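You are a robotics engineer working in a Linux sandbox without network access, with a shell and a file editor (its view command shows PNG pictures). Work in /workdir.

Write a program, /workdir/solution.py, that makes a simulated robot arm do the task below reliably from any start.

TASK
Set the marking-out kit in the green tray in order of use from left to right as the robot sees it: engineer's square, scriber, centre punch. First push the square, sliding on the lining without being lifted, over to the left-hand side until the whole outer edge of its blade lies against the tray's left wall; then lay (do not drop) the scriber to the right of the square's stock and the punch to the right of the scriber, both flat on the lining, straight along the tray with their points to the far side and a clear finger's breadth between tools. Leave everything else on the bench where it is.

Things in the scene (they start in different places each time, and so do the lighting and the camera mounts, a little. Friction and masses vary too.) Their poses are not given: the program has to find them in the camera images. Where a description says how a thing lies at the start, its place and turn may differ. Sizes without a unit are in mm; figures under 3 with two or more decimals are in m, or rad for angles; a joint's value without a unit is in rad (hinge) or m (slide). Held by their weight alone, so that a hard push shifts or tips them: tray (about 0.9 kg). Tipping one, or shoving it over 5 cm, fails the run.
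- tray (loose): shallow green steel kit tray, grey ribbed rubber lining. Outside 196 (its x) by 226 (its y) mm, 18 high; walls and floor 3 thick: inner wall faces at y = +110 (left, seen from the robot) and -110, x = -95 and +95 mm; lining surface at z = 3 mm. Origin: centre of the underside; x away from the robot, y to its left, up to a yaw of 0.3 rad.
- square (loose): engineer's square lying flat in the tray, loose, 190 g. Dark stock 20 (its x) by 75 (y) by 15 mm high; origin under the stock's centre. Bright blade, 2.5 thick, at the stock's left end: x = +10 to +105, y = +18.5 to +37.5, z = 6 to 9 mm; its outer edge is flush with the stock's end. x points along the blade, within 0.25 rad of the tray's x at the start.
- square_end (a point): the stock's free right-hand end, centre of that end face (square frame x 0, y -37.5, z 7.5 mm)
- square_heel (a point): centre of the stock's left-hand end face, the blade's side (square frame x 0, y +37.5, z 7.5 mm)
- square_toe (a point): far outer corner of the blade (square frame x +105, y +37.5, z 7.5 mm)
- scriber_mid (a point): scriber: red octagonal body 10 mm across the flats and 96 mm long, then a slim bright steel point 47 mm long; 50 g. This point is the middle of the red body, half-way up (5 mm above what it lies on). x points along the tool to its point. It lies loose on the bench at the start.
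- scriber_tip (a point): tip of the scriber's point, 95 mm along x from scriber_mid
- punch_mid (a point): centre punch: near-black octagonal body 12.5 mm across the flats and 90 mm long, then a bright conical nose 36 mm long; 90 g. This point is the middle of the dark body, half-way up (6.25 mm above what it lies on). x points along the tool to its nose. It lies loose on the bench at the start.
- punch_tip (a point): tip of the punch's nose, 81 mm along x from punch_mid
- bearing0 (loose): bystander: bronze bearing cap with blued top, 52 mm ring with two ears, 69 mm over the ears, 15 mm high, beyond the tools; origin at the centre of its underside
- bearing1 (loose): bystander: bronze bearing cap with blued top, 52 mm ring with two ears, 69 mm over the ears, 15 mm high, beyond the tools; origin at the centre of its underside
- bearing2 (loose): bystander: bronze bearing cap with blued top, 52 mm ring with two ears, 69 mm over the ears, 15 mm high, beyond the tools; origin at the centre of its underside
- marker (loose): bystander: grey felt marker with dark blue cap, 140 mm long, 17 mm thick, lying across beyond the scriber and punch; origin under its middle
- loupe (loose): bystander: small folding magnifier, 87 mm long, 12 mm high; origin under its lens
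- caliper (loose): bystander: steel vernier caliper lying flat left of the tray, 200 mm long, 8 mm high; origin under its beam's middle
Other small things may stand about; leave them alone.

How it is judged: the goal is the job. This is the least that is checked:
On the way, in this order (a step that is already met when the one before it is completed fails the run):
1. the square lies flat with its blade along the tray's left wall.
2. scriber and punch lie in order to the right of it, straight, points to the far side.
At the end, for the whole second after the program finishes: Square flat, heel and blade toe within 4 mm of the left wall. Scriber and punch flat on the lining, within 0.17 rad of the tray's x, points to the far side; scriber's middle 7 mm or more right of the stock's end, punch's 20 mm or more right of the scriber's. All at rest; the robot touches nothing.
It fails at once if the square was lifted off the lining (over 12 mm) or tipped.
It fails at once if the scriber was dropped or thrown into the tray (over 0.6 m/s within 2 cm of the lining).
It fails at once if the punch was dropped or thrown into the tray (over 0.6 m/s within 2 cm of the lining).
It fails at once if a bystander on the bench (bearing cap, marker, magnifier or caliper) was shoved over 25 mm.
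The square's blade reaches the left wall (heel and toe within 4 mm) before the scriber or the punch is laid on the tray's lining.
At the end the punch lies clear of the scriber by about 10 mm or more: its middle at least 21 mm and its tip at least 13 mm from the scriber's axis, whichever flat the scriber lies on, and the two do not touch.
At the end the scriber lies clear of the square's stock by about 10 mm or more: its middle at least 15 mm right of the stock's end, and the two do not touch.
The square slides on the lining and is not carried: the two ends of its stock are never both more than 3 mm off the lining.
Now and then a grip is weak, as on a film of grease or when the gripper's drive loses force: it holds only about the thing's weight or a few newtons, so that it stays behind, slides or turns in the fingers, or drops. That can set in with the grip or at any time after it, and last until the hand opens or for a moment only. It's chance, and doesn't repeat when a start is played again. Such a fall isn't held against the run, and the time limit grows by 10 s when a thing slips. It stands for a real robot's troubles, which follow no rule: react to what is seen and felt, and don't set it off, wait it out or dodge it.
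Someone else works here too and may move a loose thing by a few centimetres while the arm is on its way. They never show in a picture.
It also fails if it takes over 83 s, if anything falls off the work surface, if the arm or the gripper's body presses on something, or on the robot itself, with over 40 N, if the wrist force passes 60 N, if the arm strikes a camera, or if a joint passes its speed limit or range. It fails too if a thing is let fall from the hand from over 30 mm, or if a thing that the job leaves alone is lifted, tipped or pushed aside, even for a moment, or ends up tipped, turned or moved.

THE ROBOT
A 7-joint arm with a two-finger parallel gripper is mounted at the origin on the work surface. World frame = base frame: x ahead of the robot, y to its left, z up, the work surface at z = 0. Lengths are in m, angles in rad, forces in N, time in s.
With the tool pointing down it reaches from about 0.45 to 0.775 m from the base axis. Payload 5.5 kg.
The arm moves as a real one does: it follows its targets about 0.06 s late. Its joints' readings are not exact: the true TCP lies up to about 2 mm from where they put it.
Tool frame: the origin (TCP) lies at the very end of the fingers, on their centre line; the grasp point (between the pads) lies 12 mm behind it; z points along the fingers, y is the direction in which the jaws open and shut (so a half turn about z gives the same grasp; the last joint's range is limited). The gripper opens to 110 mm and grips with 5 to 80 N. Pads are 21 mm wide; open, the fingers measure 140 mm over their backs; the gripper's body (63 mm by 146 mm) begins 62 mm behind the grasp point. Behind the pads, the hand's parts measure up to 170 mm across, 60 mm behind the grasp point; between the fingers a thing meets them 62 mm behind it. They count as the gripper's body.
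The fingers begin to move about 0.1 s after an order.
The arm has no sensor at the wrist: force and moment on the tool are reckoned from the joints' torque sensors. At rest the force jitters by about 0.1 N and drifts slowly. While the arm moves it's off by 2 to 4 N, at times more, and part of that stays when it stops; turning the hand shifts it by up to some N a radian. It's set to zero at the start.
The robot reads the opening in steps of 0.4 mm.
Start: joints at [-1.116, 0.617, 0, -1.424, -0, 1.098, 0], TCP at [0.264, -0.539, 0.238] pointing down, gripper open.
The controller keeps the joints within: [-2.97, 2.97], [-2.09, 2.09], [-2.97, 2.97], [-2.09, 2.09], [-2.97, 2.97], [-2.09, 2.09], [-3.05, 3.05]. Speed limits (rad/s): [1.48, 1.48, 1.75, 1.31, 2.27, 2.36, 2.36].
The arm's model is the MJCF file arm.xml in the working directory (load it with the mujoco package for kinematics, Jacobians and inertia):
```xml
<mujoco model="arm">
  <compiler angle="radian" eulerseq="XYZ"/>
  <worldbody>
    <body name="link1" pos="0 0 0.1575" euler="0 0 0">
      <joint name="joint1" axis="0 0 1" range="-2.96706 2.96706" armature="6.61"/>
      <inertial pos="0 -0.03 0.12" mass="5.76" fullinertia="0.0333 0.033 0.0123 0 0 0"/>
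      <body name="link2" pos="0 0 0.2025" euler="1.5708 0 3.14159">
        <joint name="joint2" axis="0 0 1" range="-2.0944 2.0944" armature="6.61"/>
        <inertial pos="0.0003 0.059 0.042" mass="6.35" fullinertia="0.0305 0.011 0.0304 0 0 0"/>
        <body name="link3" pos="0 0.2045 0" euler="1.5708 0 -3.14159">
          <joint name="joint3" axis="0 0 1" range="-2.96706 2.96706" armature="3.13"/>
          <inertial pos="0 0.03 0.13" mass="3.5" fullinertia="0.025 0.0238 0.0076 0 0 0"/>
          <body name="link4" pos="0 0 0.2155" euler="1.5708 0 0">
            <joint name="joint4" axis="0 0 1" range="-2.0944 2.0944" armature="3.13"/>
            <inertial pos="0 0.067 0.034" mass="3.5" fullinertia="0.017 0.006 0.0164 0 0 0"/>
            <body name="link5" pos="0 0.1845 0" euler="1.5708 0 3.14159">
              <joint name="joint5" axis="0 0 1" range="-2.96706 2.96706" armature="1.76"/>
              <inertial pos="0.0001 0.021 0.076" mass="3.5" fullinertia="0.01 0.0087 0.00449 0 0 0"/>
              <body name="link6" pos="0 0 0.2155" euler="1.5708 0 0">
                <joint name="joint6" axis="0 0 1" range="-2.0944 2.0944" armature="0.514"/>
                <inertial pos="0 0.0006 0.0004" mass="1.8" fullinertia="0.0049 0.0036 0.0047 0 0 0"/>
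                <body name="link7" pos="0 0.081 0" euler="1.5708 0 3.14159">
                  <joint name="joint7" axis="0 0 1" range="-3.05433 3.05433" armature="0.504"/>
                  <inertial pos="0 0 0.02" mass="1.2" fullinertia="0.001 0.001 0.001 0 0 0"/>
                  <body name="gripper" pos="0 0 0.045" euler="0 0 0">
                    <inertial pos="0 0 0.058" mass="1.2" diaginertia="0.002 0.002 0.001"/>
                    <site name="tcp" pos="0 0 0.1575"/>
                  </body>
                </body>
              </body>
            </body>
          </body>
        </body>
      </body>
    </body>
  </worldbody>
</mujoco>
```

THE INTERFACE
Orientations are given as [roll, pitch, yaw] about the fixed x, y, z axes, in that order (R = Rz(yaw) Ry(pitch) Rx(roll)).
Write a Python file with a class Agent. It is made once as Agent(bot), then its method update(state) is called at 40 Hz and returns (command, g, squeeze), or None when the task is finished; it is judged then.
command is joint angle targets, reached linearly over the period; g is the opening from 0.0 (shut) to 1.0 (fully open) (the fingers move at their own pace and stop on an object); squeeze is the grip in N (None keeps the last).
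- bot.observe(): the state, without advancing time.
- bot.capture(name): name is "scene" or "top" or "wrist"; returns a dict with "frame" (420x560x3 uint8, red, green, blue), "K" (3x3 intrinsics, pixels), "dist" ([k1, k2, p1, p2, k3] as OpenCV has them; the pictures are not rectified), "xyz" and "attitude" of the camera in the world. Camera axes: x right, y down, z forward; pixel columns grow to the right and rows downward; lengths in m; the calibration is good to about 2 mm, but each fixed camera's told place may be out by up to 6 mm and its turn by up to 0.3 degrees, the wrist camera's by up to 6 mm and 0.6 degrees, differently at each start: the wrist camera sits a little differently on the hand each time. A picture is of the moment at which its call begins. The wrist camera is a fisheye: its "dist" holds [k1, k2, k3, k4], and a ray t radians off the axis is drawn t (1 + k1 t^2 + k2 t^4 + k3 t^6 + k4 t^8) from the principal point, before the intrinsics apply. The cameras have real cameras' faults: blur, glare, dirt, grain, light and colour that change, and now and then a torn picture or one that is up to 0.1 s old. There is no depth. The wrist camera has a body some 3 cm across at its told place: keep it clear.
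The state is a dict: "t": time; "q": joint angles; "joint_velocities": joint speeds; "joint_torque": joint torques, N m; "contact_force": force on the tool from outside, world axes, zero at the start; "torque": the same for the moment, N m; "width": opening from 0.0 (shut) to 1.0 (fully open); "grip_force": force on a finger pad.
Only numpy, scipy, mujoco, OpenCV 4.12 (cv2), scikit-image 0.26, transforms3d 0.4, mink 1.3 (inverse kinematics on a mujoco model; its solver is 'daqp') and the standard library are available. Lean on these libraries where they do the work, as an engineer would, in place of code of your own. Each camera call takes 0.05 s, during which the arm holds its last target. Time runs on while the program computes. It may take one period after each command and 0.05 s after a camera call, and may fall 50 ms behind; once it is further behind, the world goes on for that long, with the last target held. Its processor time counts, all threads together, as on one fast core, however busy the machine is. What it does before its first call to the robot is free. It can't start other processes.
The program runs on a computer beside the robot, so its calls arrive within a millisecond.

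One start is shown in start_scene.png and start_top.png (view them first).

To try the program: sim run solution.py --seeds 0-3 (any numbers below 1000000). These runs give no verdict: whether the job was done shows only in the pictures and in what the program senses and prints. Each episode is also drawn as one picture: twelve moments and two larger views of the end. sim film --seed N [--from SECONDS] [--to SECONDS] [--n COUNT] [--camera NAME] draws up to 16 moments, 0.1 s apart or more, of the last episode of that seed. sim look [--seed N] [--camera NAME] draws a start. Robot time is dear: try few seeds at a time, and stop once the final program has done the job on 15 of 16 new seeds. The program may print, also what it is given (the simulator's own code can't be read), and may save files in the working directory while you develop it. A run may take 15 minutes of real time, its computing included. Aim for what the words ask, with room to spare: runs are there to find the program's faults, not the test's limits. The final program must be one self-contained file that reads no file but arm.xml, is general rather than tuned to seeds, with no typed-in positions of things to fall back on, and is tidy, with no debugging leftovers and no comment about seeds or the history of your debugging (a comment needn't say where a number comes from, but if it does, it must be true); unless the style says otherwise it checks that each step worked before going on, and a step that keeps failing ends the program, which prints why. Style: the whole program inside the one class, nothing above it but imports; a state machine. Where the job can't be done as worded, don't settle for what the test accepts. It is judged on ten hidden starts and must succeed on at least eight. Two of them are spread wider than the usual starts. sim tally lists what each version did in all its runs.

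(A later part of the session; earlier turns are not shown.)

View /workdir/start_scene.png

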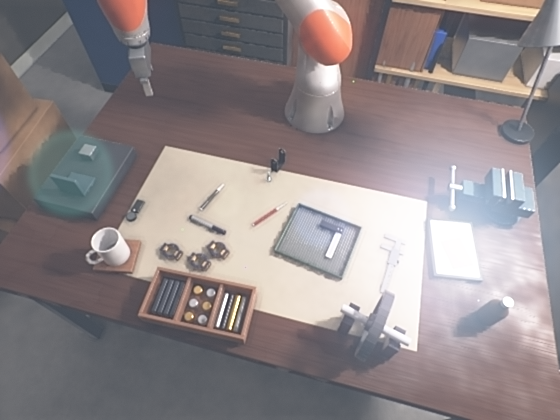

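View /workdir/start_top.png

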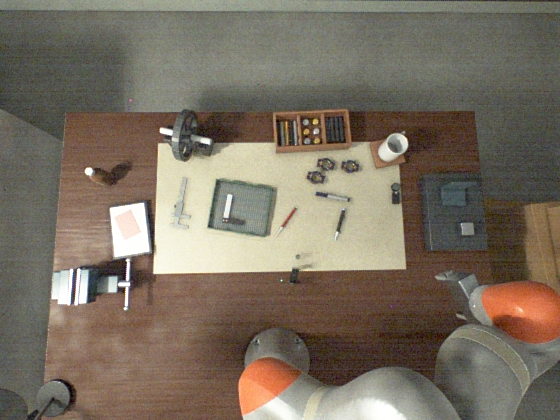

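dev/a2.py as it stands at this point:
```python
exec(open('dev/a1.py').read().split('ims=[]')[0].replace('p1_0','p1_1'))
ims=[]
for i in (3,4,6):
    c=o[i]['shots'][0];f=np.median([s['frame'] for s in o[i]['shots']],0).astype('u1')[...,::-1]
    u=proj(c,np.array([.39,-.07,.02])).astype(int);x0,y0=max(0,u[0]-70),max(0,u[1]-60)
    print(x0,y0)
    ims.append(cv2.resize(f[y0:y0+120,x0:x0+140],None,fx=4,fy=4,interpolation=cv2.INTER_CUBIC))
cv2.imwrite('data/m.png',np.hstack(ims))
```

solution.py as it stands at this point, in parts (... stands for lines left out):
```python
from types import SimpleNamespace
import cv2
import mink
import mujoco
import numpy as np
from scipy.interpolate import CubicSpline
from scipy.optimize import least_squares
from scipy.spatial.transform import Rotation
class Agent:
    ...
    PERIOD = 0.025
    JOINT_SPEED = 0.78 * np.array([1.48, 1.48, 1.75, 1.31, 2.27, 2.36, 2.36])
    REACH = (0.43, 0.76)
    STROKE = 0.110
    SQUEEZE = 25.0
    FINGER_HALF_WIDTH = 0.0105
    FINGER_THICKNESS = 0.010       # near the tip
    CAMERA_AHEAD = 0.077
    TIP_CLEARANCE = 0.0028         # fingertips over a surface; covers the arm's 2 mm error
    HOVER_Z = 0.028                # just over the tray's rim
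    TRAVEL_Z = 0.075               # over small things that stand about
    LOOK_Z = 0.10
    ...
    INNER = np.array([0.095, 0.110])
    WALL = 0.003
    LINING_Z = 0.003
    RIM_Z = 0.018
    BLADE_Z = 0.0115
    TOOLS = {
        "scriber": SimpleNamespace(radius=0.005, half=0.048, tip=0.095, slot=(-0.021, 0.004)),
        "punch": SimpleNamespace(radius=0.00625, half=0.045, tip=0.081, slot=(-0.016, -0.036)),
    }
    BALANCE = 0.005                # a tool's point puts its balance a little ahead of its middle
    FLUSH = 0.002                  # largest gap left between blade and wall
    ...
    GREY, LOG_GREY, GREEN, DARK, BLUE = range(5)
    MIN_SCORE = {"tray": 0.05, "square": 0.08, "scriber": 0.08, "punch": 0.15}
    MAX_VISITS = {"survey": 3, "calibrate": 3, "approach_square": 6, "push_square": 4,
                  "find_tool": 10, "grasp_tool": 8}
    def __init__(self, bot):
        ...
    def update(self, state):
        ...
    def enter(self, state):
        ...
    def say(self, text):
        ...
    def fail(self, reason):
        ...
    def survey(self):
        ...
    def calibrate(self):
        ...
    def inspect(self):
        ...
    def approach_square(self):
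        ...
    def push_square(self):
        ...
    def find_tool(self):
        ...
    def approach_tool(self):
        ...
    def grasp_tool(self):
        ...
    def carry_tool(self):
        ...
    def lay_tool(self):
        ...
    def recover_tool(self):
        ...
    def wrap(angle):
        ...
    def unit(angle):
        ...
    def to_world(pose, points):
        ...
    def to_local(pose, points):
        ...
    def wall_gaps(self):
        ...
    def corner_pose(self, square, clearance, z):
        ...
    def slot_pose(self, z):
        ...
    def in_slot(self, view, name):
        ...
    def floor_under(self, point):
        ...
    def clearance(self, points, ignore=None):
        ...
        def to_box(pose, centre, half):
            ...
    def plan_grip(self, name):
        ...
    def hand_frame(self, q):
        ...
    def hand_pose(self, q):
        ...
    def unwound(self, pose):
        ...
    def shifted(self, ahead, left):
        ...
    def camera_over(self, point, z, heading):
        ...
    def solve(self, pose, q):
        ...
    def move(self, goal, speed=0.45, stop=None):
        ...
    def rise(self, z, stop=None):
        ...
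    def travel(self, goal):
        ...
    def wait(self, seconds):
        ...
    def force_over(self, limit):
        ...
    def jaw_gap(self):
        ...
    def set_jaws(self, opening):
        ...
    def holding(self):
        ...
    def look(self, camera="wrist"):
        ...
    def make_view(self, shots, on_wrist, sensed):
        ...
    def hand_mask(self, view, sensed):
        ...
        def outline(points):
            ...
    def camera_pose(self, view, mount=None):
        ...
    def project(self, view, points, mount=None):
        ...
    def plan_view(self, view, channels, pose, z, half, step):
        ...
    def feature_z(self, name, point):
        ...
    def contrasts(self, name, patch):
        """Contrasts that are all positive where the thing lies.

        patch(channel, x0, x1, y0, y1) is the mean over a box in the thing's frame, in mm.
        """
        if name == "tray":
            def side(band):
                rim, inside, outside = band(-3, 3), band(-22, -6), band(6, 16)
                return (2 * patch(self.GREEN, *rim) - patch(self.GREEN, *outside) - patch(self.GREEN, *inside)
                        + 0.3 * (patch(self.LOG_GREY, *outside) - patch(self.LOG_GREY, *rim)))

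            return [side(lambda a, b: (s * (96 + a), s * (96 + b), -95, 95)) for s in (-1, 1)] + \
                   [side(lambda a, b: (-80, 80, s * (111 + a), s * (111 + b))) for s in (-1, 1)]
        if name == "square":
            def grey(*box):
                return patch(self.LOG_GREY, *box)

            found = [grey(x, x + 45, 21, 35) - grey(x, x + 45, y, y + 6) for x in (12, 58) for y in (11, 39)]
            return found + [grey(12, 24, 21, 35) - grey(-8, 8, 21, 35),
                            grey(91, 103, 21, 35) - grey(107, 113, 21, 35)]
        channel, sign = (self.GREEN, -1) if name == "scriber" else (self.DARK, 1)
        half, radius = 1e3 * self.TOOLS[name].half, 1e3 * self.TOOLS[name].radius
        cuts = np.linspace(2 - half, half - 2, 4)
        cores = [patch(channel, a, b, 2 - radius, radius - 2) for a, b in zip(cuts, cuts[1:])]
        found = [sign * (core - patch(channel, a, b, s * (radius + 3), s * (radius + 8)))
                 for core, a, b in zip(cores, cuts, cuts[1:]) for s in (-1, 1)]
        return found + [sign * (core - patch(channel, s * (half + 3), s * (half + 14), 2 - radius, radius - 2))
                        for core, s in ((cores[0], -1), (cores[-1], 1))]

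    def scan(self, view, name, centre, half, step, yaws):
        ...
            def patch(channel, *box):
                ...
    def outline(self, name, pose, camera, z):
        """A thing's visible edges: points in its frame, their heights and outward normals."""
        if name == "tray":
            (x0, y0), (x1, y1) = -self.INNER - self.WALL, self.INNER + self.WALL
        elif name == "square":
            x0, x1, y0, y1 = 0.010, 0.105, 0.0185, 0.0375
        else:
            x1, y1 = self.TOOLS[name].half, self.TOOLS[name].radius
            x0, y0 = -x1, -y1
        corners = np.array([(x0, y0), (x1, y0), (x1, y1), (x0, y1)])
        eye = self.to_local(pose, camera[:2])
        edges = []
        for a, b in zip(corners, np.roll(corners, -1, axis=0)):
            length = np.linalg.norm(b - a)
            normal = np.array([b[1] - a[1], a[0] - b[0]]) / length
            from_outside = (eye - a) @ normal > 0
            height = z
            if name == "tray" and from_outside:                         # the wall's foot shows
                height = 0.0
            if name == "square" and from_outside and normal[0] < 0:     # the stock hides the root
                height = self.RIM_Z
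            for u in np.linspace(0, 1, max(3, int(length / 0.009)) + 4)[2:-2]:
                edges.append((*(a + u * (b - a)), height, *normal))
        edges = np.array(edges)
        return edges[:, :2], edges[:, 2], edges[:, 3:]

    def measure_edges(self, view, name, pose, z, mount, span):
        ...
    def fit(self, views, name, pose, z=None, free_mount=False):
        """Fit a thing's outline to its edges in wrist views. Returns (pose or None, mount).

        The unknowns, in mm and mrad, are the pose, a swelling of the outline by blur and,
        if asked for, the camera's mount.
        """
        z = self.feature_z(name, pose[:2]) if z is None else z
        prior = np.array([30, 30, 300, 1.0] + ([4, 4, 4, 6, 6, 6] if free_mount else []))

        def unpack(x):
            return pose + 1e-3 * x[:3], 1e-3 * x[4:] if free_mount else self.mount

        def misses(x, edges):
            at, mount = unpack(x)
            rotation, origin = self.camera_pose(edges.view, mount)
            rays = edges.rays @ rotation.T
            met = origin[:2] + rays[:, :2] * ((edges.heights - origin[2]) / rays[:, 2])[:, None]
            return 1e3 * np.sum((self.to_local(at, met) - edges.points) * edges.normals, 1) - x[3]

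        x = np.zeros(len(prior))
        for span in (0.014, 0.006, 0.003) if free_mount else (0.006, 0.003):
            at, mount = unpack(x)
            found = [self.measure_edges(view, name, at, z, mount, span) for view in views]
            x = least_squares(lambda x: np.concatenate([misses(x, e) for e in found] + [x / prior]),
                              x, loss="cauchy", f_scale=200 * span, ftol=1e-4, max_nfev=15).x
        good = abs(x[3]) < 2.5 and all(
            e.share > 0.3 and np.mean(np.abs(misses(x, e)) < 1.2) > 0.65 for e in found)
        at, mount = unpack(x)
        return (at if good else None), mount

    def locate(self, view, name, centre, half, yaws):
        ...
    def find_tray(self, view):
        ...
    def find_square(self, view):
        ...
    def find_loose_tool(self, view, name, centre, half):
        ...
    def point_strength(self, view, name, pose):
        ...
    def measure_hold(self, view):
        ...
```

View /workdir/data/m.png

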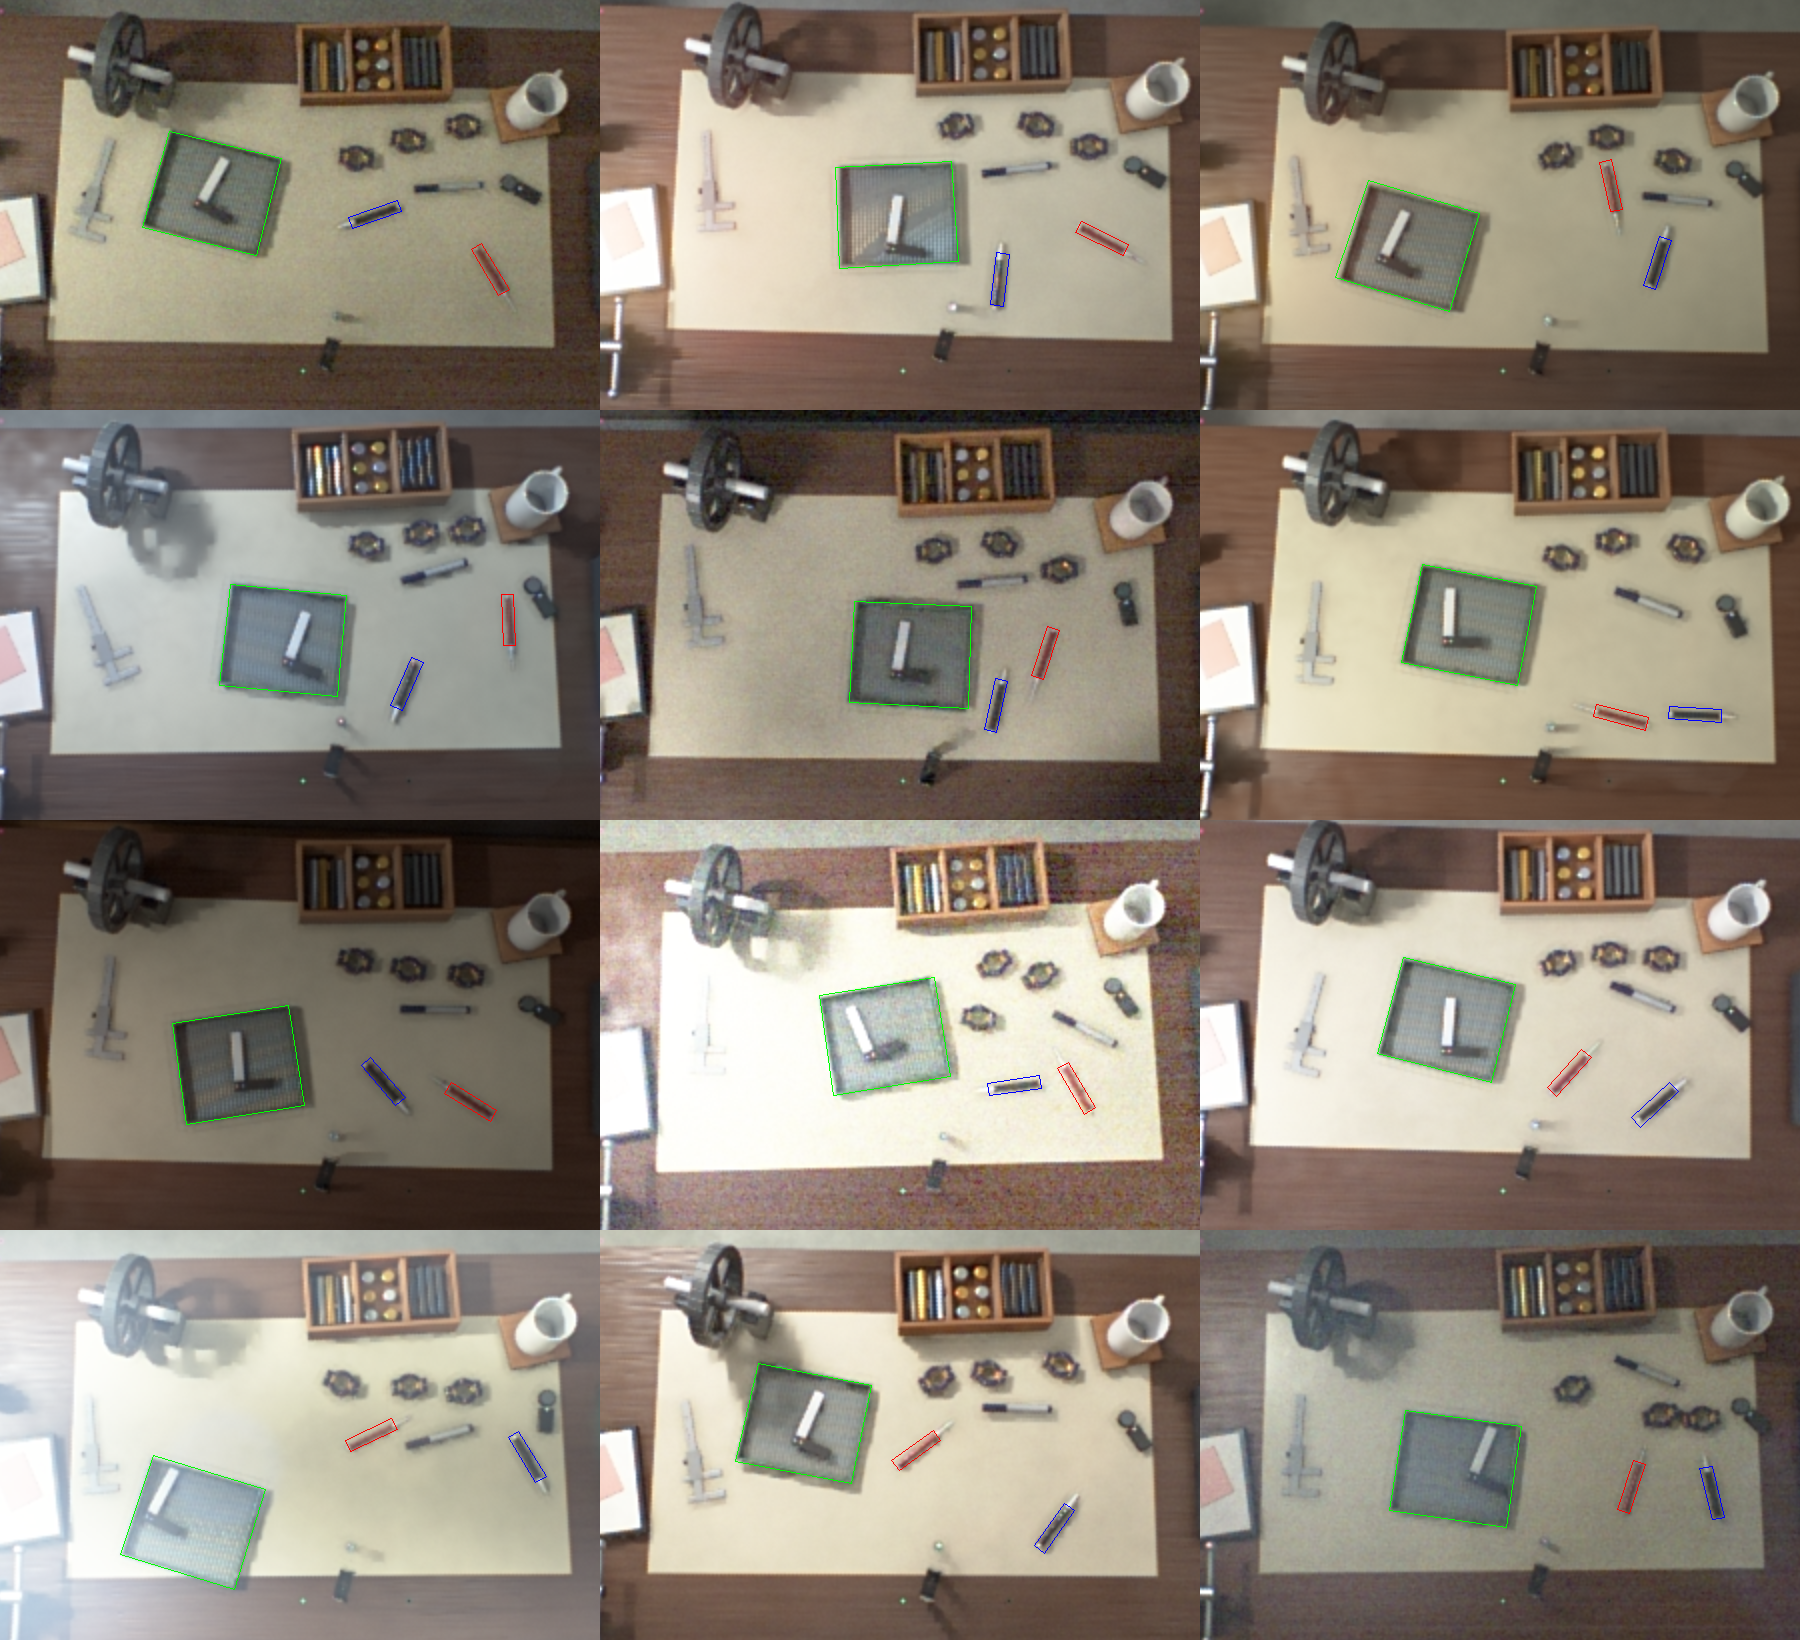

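```bash
cd /workdir; python - <<'E'
s=open('solution.py').read()
s=s.replace('''        good = abs(x[3]) < 2.5 and all(
            e.share > 0.3 and np.mean(np.abs(misses(x, e)) < 1.2) > 0.65 for e in found)
''','''        least_share = 0.7 if name == "square" else 0.3
        good = abs(x[3]) < 2.5 and all(
            e.share > least_share and np.mean(np.abs(misses(x, e)) < 1.2) > 0.65 for e in found)
''')
open('solution.py','w').write(s)
E
cat > dev/tail.py <<'E'

import pickle
Base=Agent
class Agent(Base):
    def __init__(s,bot):
        s.rec=[];s.log=[];s.tag=None
        super().__init__(bot)
    def make_view(s,shots,on_wrist,sensed):
        v=super().make_view(shots,on_wrist,sensed)
        if s.tag is None: s.tag='%04d'%(int(abs(shots[0]['xyz'][0])*1e7)%10000);print('TAG',s.tag)
        v.rec=dict(shots=shots,on_wrist=on_wrist,sensed=sensed,state=s.state,tool=s.tool,mount=s.mount.copy(),hand=s.hand.copy(),poses={k:None if p is None else p.copy() for k,p in s.poses.items()},fits=[]);s.rec.append(v.rec)
        return v
    def fit(s,views,name,pose,z=None,free_mount=False):
        r=super().fit(views,name,pose,z,free_mount)
        views[-1].rec['fits'].append((name,pose.copy(),z,r[0]))
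        if free_mount: print('   mount',(r[1]*1e3).round(1))
        if r[0] is None: print('   FITFAIL',name,s.state,len(s.rec)-1)
        return r
    def enter(s,st):
        super().enter(st);s.trace=getattr(s,'trace','')+' %s@%.1f'%(st,s.sensed['t'])
    def update(s,st):
        r=super().update(st);s.log.append((st,s.hand.copy(),s.state,s.opening))
        if r is None or (st['t']>80 and len(s.log)%80==0):
            if r is None: print(s.trace)
            pickle.dump((s.rec,s.log),open('data/r_%s.pkl'%s.tag,'wb'))
        return r
E
cat > dev/go.sh <<'E'
cd /workdir; cat solution.py dev/tail.py > dev/logged.py; sim run dev/logged.py --seeds $1
E
cat > dev/show.py <<'E'
import sys,pickle,numpy as np,cv2
sys.path.insert(0,'.')
from solution import Agent
class Bot:
    def observe(s): return dict(q=np.array([-1.116,.617,0,-1.424,0,1.098,0]),t=0,width=1)
def load(tag): return pickle.load(open(f'data/r_{tag}.pkl','rb'))
def view(A,r):
    A.mount=r['mount'];A.poses={k:None if p is None else p.copy() for k,p in r['poses'].items()};A.hand=r['hand'];A.tool=r['tool']
    return A.make_view(r['shots'],r['on_wrist'],r['sensed'])
if __name__=='__main__':
    rec,log=load(sys.argv[1]);A=Agent(Bot());ims=[]
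    idx=[int(a) for a in sys.argv[2:]] or range(1,len(rec));S=1.5 if len(idx)>6 else 2.5
    for i in idx:
        r=rec[i];v=view(A,r);f=np.median([s['frame'] for s in r['shots']],0).astype('u1')[...,::-1].copy()
        m=np.isnan(v.channels[0]).astype('u1');f[(m-cv2.erode(m,None))>0]=(255,0,255)
        f=cv2.resize(f,None,fx=S,fy=S,interpolation=cv2.INTER_CUBIC)
        for name,p0,z,p in r['fits']:
            pp=p0 if p is None else p
            pts,h,n=A.outline(name,pp,A.camera_pose(v)[1],A.feature_z(name,pp[:2]) if z is None else z)
            for u in A.project(v,np.c_[A.to_world(pp,pts),h]): cv2.circle(f,tuple(int(round((a+.5)*S-.5)) for a in u),1,(0,0,255) if p is None else (0,255,255),-1)
        f=f[int(50*S):int(320*S),int(130*S):int(430*S)].copy()
        cv2.putText(f,'%d %s %.1f'%(i,r['state'],r['sensed']['t']),(4,16),0,.55,(255,0,0),2);ims.append(f)
    c=4 if len(idx)>6 else min(len(idx),2 if len(idx)<5 else 3)
    while len(ims)%c: ims.append(ims[0]*0)
    cv2.imwrite('data/m.png',np.vstack([np.hstack(ims[i:i+c]) for i in range(0,len(ims),c)]))
E
bash dev/go.sh 0
```

```text
seed 0: ran (33.87 s, 0.22 s of it while the program computed)
  peaks (forces smoothed over 0.04 s; joint_speed as a share of its limit): {'wrist_N': 3.62, 'joint_speed': 0.76}
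  printed:
    TAG 9480
       mount [-0.1 -3.3  0.7  2.2  6.   0.4]
      6.2 s  heel and toe are 87.7 and 75.9 mm from the wall
       FITFAIL square push_square 6
     13.5 s  heel and toe are 2.9 and 3.8 mm from the wall
       FITFAIL square approach_square 8
     17.3 s  heel and toe are 2.9 and 3.7 mm from the wall
       FITFAIL square approach_square 10
     21.1 s  heel and toe are 3.1 and 3.7 mm from the wall
       FITFAIL square approach_square 12
     24.9 s  heel and toe are 3.0 and 3.6 mm from the wall
       FITFAIL square approach_square 14
     28.7 s  heel and toe are 3.1 and 3.8 mm from the wall
       FITFAIL square approach_square 16
     32.5 s  heel and toe are 3.1 and 3.8 mm from the wall
     32.5 s  giving up: the step approach_square keeps failing
     calibrate@0.2 inspect@5.4 approach_square@6.2 push_square@8.1 inspect@12.2 approach_square@13.5 inspect@16.0 approach_square@17.3 inspect@19.8 approach_square@21.1 inspect@23.6 approach_square@24.9 inspect@27.4 approach_square@28.7 inspect@31.2 approach_square@32.5
seed 0 drawn, picture: /workdir/pics/film_4_0.png
1 run
```

```bash
cd /workdir; python dev/show.py 9480 3 5 6 7 8 9
```

View /workdir/data/m.png

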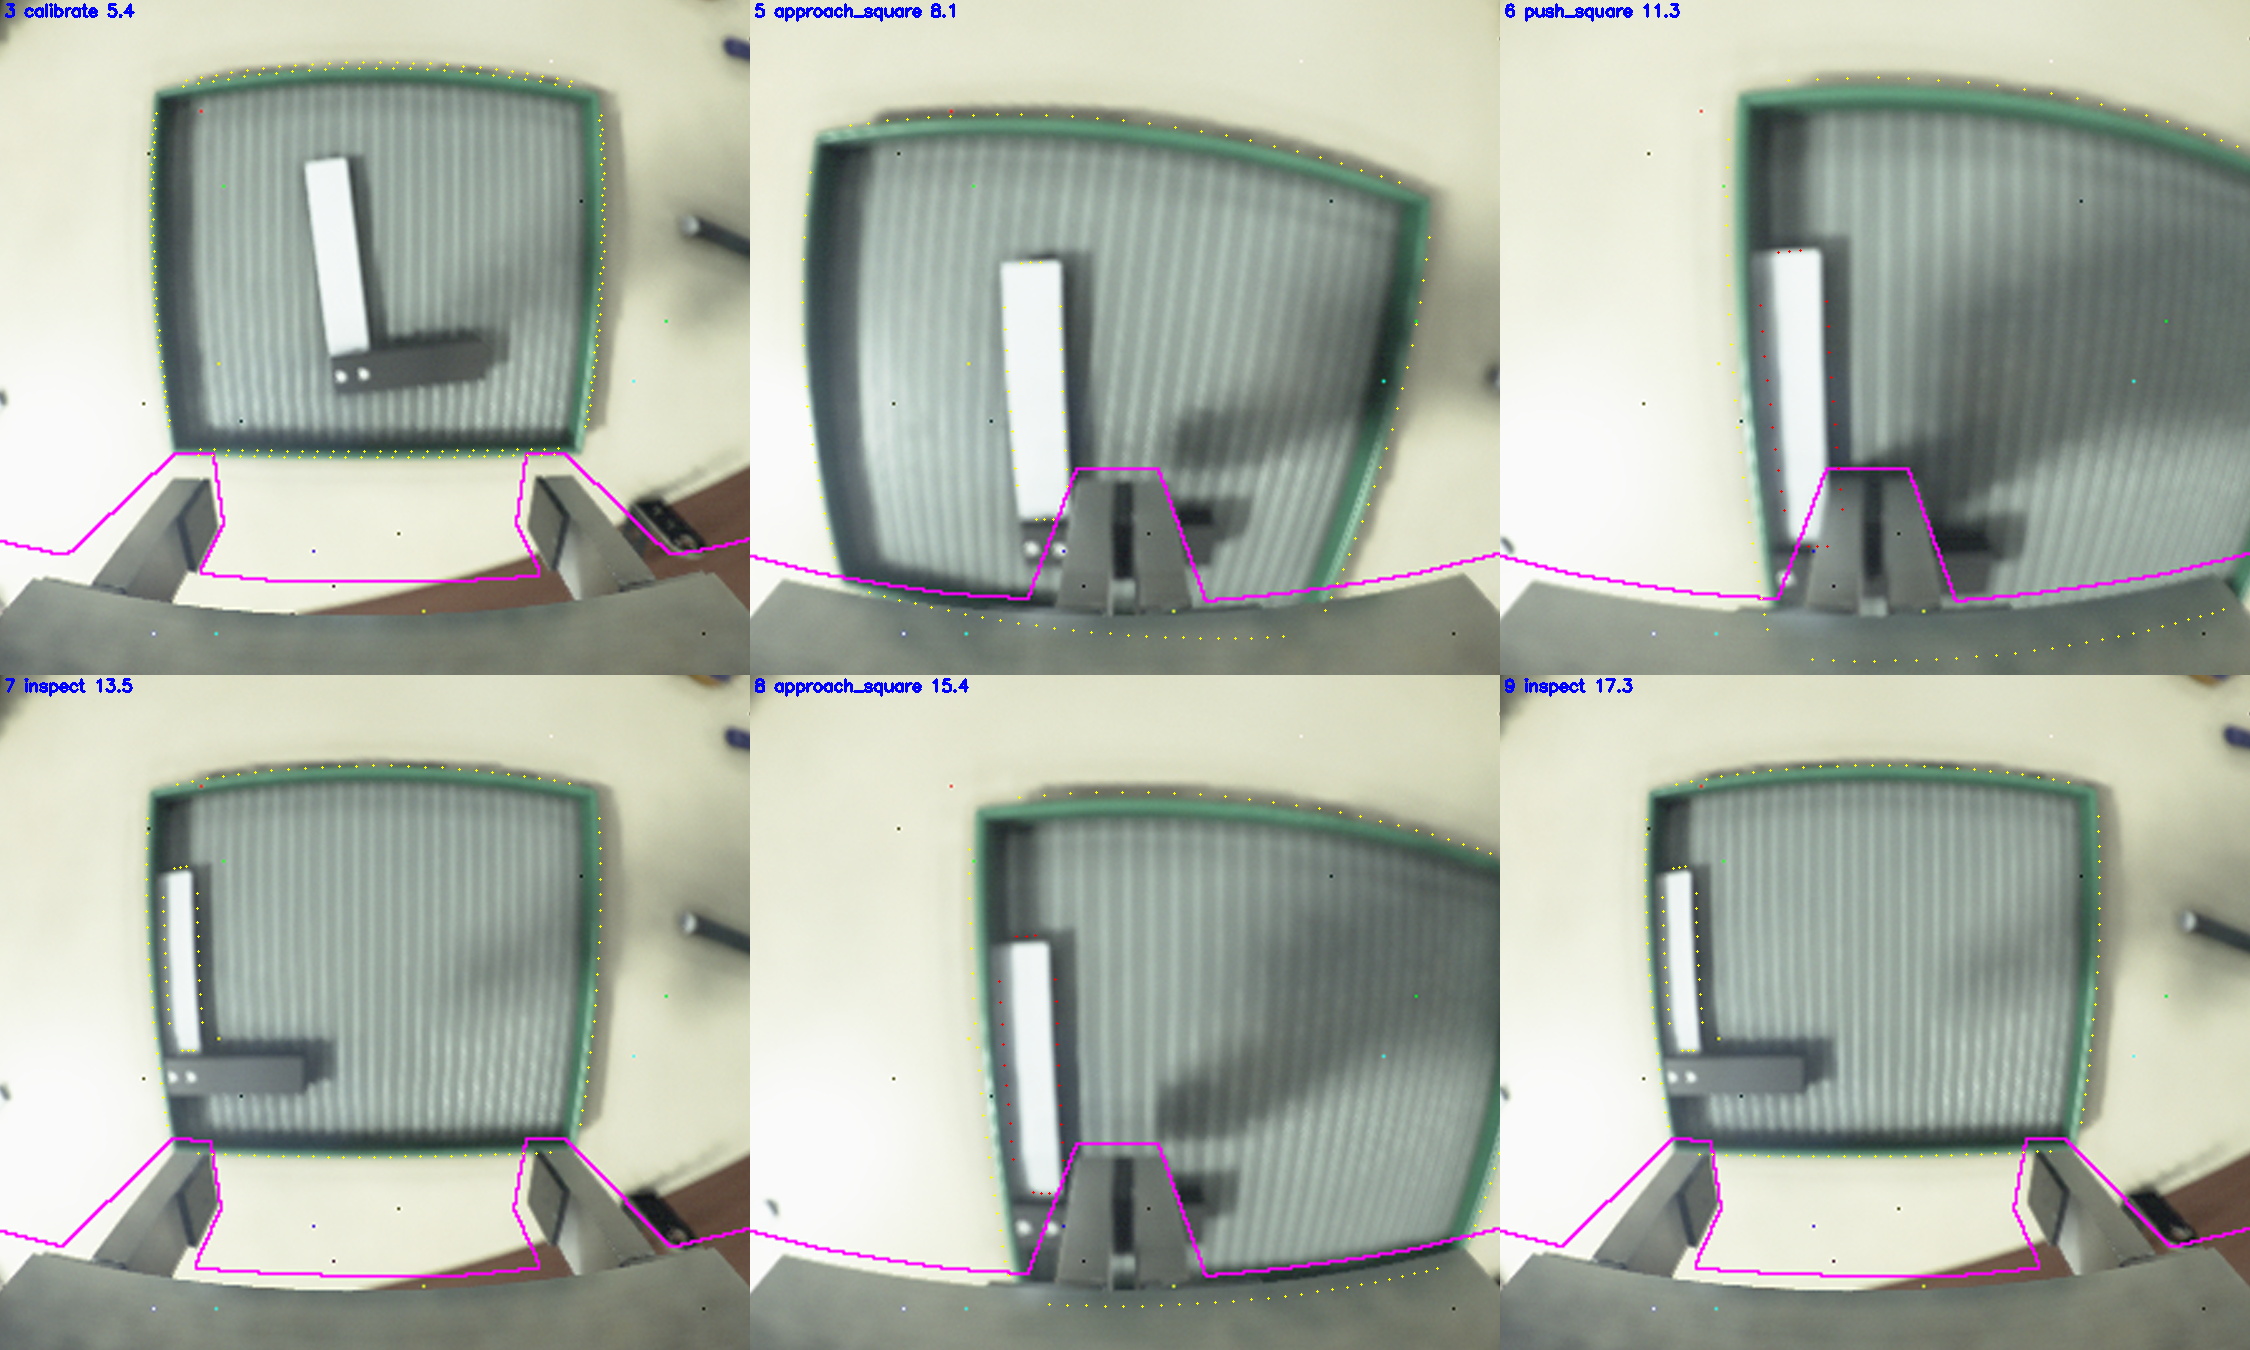

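```bash
cd /workdir; python - <<'E'
s=open('solution.py').read()
s=s.replace('''            found = [grey(x, x + 45, 21, 35) - grey(x, x + 45, y, y + 6) for x in (12, 58) for y in (11, 39)]
            return found + [grey(12, 24, 21, 35) - grey(-8, 8, 21, 35),
''','''            found = [grey(x, x + 30, 20, 26) - grey(x, x + 30, 11, 17) for x in (12, 43, 74)]
            found += [grey(x, x + 45, 21, 35) - grey(x, x + 45, 39, 45) for x in (12, 58)]
            return found + [grey(12, 24, 21, 35) - grey(-8, 8, 21, 35),
''')
s=s.replace('''            from_outside = (eye''','''            if name == "square" and normal[1] > 0:      # the wall's shadow falls across this edge
                continue
            from_outside = (eye''')
s=s.replace('least_share = 0.7','least_share = 0.5')
s=s.replace('''        at, mount = unpack(x)
        return (at''','''        at, mount = unpack(x)
        self.dbg = (name, round(x[3], 2), [(round(e.share, 2), round(np.mean(np.abs(misses(x, e)) < 1.2), 2), round(np.median(np.abs(misses(x, e))), 2)) for e in found])
        return (at''')
open('solution.py','w').write(s)
E
cat > dev/t2.py <<'E'
import sys;sys.path.insert(0,'dev')
from show import *
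np.set_printoptions(precision=4,suppress=True,linewidth=200,legacy='1.25')
rec,log=load(sys.argv[1]);A=Agent(Bot())
for lin in (0,1):
  print('lin',lin)
  def vw(r):
    v=view(A,r)
    if lin:
        f=np.median([s['frame'] for s in r['shots']],0).astype('f4');k=np.median(f[::8,::8,1]/(f[::8,::8,0]+1));k=np.median((f[...,1]/(f[...,0]+1))[80:260,160:400])
        v.channels[2]=v.channels[2]*0+(f[...,1]-k*f[...,0])/np.median(f)
    return v
  vs=[vw(r) for r in rec[1:4]];p,m=A.fit(vs,'tray',rec[3]['poses']['tray'],free_mount=True);print(p,m,A.dbg)
  for i,r in enumerate(rec[:10]):
    if i<4: continue
    v=vw(r);A.mount=m
    a=A.find_tray(v);d=A.dbg;b=A.find_square(v);print(i,r['state'],a,A.poses['tray'],d,b,A.poses['square'],A.dbg,A.wall_gaps()*1e3,A.to_local(A.poses['square'],A.hand[:2])*1e3)
for st,h,s,o in log[::3]:
    if s=='push_square': print('%.2f'%st['t'],A.to_local(A.poses['tray'],h[:2])*1e3,round(h[2],4),st['contact_force'].round(1))
E
python dev/t2.py 9480
```

```text
lin 0
[ 0.5294  0.0544 -0.2782] [-0.0001 -0.0034  0.0008  0.0022  0.0059  0.0004] ('tray', -0.39, [(0.96, 1.0, 0.18), (1.0, 1.0, 0.21), (0.95, 1.0, 0.25)])
4 inspect True [ 0.5295  0.0542 -0.2774] ('tray', -0.38, [(0.95, 1.0, 0.2)]) True [ 0.4771  0.0524 -0.163 ] ('square', -0.53, [(1.0, 0.94, 0.03)]) [88.8246 76.8399] [-15.2804  18.1369]
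5 approach_square True [ 0.53    0.0529 -0.2766] ('tray', -1.09, [(0.7, 0.97, 0.33)]) True [ 0.4764  0.0521 -0.1618] ('square', 0.08, [(0.75, 1.0, 0.02)]) [88.1073 76.0861] [25.2585  0.0162]
6 push_square True [ 0.5323  0.0554 -0.2796] ('tray', -2.38, [(0.66, 0.98, 0.1)]) True [ 0.4985  0.1372 -0.2765] ('square', -0.01, [(0.62, 1.0, 0.03)]) [3.1947 2.871 ] [21.9981  5.4659]
7 inspect True [ 0.5298  0.0541 -0.2771] ('tray', -0.42, [(0.95, 1.0, 0.26)]) True [ 0.4988  0.1367 -0.2786] ('square', -0.72, [(1.0, 1.0, 0.04)]) [1.5327 1.6933] [-12.3627 -68.7772]
8 approach_square True [ 0.532   0.0553 -0.2834] ('tray', -1.99, [(0.71, 0.98, 0.12)]) True [ 0.4991  0.1364 -0.277 ] ('square', -0.7, [(0.81, 1.0, 0.04)]) [3.8503 3.1774] [26.2079 -2.9092]
9 inspect True [ 0.5298  0.0541 -0.2758] ('tray', -0.37, [(0.95, 1.0, 0.22)]) True [ 0.4988  0.1366 -0.2765] ('square', -0.72, [(1.0, 1.0, 0.06)]) [1.5614 1.6368] [-12.8906 -68.7073]
lin 1
[ 0.5295  0.0547 -0.2774] [-0.0008 -0.0037  0.0004  0.0007  0.0082  0.0004] ('tray', 0.02, [(0.96, 1.0, 0.12), (1.0, 1.0, 0.19), (0.95, 1.0, 0.19)])
4 inspect True [ 0.5294  0.0546 -0.2762] ('tray', 0.06, [(0.95, 1.0, 0.18)]) True [ 0.4773  0.0526 -0.1625] ('square', -0.47, [(1.0, 0.94, 0.03)]) [88.9144 77.0027] [-15.4079  17.8889]
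5 approach_square True [ 0.5297  0.0537 -0.275 ] ('tray', -0.31, [(0.7, 0.97, 0.2)]) True [ 0.4767  0.0525 -0.161 ] ('square', 0.14, [(0.75, 1.0, 0.01)]) [88.3106 76.3615] [25.0784 -0.4218]
6 push_square True [ 0.532   0.0553 -0.2778] ('tray', -1.62, [(0.66, 0.93, 0.16)]) True [ 0.4989  0.1376 -0.2761] ('square', -0.01, [(0.62, 1.0, 0.03)]) [2.4966 2.3167] [21.7362  5.0343]
7 inspect True [ 0.5296  0.0545 -0.2758] ('tray', 0.03, [(0.95, 1.0, 0.17)]) True [ 0.4989  0.1369 -0.2786] ('square', -0.71, [(1.0, 1.0, 0.04)]) [1.5942 1.8969] [-12.4189 -69.0398]
8 approach_square True [ 0.531   0.0548 -0.2772] ('tray', -0.72, [(0.71, 0.98, 0.18)]) True [ 0.4993  0.1369 -0.2768] ('square', -0.56, [(0.81, 1.0, 0.04)]) [2.2211 2.1802] [26.1225 -3.4542]
9 inspect True [ 0.5297  0.0546 -0.275 ] ('tray', 0.06, [(0.95, 1.0, 0.17)]) True [ 0.4989  0.1368 -0.2766] ('square', -0.71, [(1.0, 1.0, 0.06)]) [1.6874 1.8576] [-12.9453 -68.9712]
8.11 [-25.4993 -13.9625] 0.028 [-2.6  0.8 -1.3]
8.18 [-25.5426 -14.2803] 0.028 [-2.6  0.9 -1.2]
8.26 [-25.5975 -14.6835] 0.028 [-3.   0.6 -0.9]
8.33 [-25.6012 -14.7109] 0.028 [-3.5 -0.1 -0.2]
8.41 [-25.6012 -14.7109] 0.0267 [-3.7  0.2  0.3]
8.48 [-25.6012 -14.7109] 0.0238 [-2.7 -0.4  0.5]
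8.56 [-25.6012 -14.7109] 0.0208 [-3.8  0.8 -0. ]
8.63 [-25.6012 -14.7109] 0.0178 [-4.4 -0.8 -1. ]
8.71 [-25.6012 -14.7109] 0.0148 [-4.4 -0.4 -0.3]
8.78 [-25.6012 -14.7109] 0.0118 [-3.6 -0.6 -0.3]
8.86 [-25.6012 -14.7109] 0.0088 [-3.9 -0.1  0.2]
8.93 [-25.6012 -14.7109] 0.0063 [-4.5 -0.5 -0.4]
9.01 [-25.6012 -14.7109] 0.0058 [-5.3 -1.7 -0.9]
9.08 [-25.8797 -14.2799] 0.0058 [-5.8 -2.1 -0.6]
9.16 [-26.9848 -12.5698] 0.0058 [-5.  -2.2 -0.3]
9.23 [-28.2061 -10.6799] 0.0058 [-5.5 -1.8  0.1]
9.31 [-29.4274  -8.79  ] 0.0058 [-4.7 -1.6  0.5]
9.38 [-30.6487  -6.9001] 0.0058 [-3.4 -1.  -0.9]
9.46 [-31.5672  -5.4787] 0.0058 [-4.6 -1.6 -0.6]
9.53 [-31.669   -5.2974] 0.0058 [-3.5 -1.2 -1.4]
9.61 [-31.6453  -3.6587] 0.0058 [-4.4 -2.7 -1.3]
9.68 [-31.5781   0.9801] 0.0058 [-4.7 -4.6 -1. ]
9.76 [-31.5021   6.2296] 0.0058 [-4.  -2.6 -1.1]
9.83 [-31.4261  11.4792] 0.0058 [-3.1 -1.3  0.1]
9.91 [-31.3501  16.7287] 0.0058 [-4.3 -1.8  1.6]
9.98 [-31.2741  21.9782] 0.0058 [-4.6 -3.2  0. ]
10.06 [-31.1981  27.2277] 0.0058 [-4.4 -0.2 -0.1]
10.13 [-31.1221  32.4772] 0.0058 [-2.4  0.4 -0. ]
10.21 [-31.0461  37.7267] 0.0058 [-4.4 -1.6 -1.2]
10.28 [-30.97    42.9762] 0.0058 [-3.5 -2.5 -0.9]
10.36 [-30.894   48.2257] 0.0058 [-4.4 -2.1  0.8]
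10.43 [-30.818   53.4753] 0.0058 [-3.9 -0.8 -1.3]
10.51 [-30.742   58.7248] 0.0058 [-4.6  0.3 -0.5]
10.58 [-30.666   63.9743] 0.0058 [-4.1 -0.6 -0.2]
10.66 [-30.59    69.2238] 0.0058 [-2.8 -2.1 -0.3]
10.73 [-30.5185  74.1591] 0.0058 [-4.5 -0.8  0.3]
10.81 [-30.4859  76.4131] 0.0058 [-3.9  0.6  0.4]
10.88 [-30.4844  76.5183] 0.0058 [-4.4  1.   0.8]
10.96 [-30.4844  76.5183] 0.0058 [-4.4  0.3  0.1]
11.03 [-30.4844  76.5183] 0.0058 [-4.4  0.2  0.1]
11.11 [-30.4844  76.5183] 0.0058 [-4.4  0.2 -0.1]
11.33 [-30.1622  76.0875] 0.0058 [-4.5  0.3 -0.1]
11.41 [-28.7731  74.23  ] 0.0058 [-4.7  1.2 -0.4]
11.48 [-27.6229  72.692 ] 0.0058 [-4.3 -0.  -1.3]
11.56 [-27.4899  72.5142] 0.0058 [-3.7  0.1 -0.6]
11.63 [-27.4899  72.5142] 0.0075 [-3.8  0.8 -1.1]
11.71 [-27.4899  72.5142] 0.014 [-2.4  0.5 -3.1]
11.78 [-27.4899  72.5142] 0.026 [-2.3 -0.  -3.9]
11.86 [-27.4899  72.5142] 0.0408 [-3.6 -0.2 -3.3]
11.93 [-27.4899  72.5142] 0.0555 [-2.3  0.6 -0.7]
12.01 [-27.4899  72.5142] 0.0672 [-4.4 -1.4 -0.6]
12.08 [-27.4899  72.5142] 0.0735 [-4.   0.2  2.4]
12.16 [-27.4899  72.5142] 0.075 [-3.5 -0.1  1.2]
```

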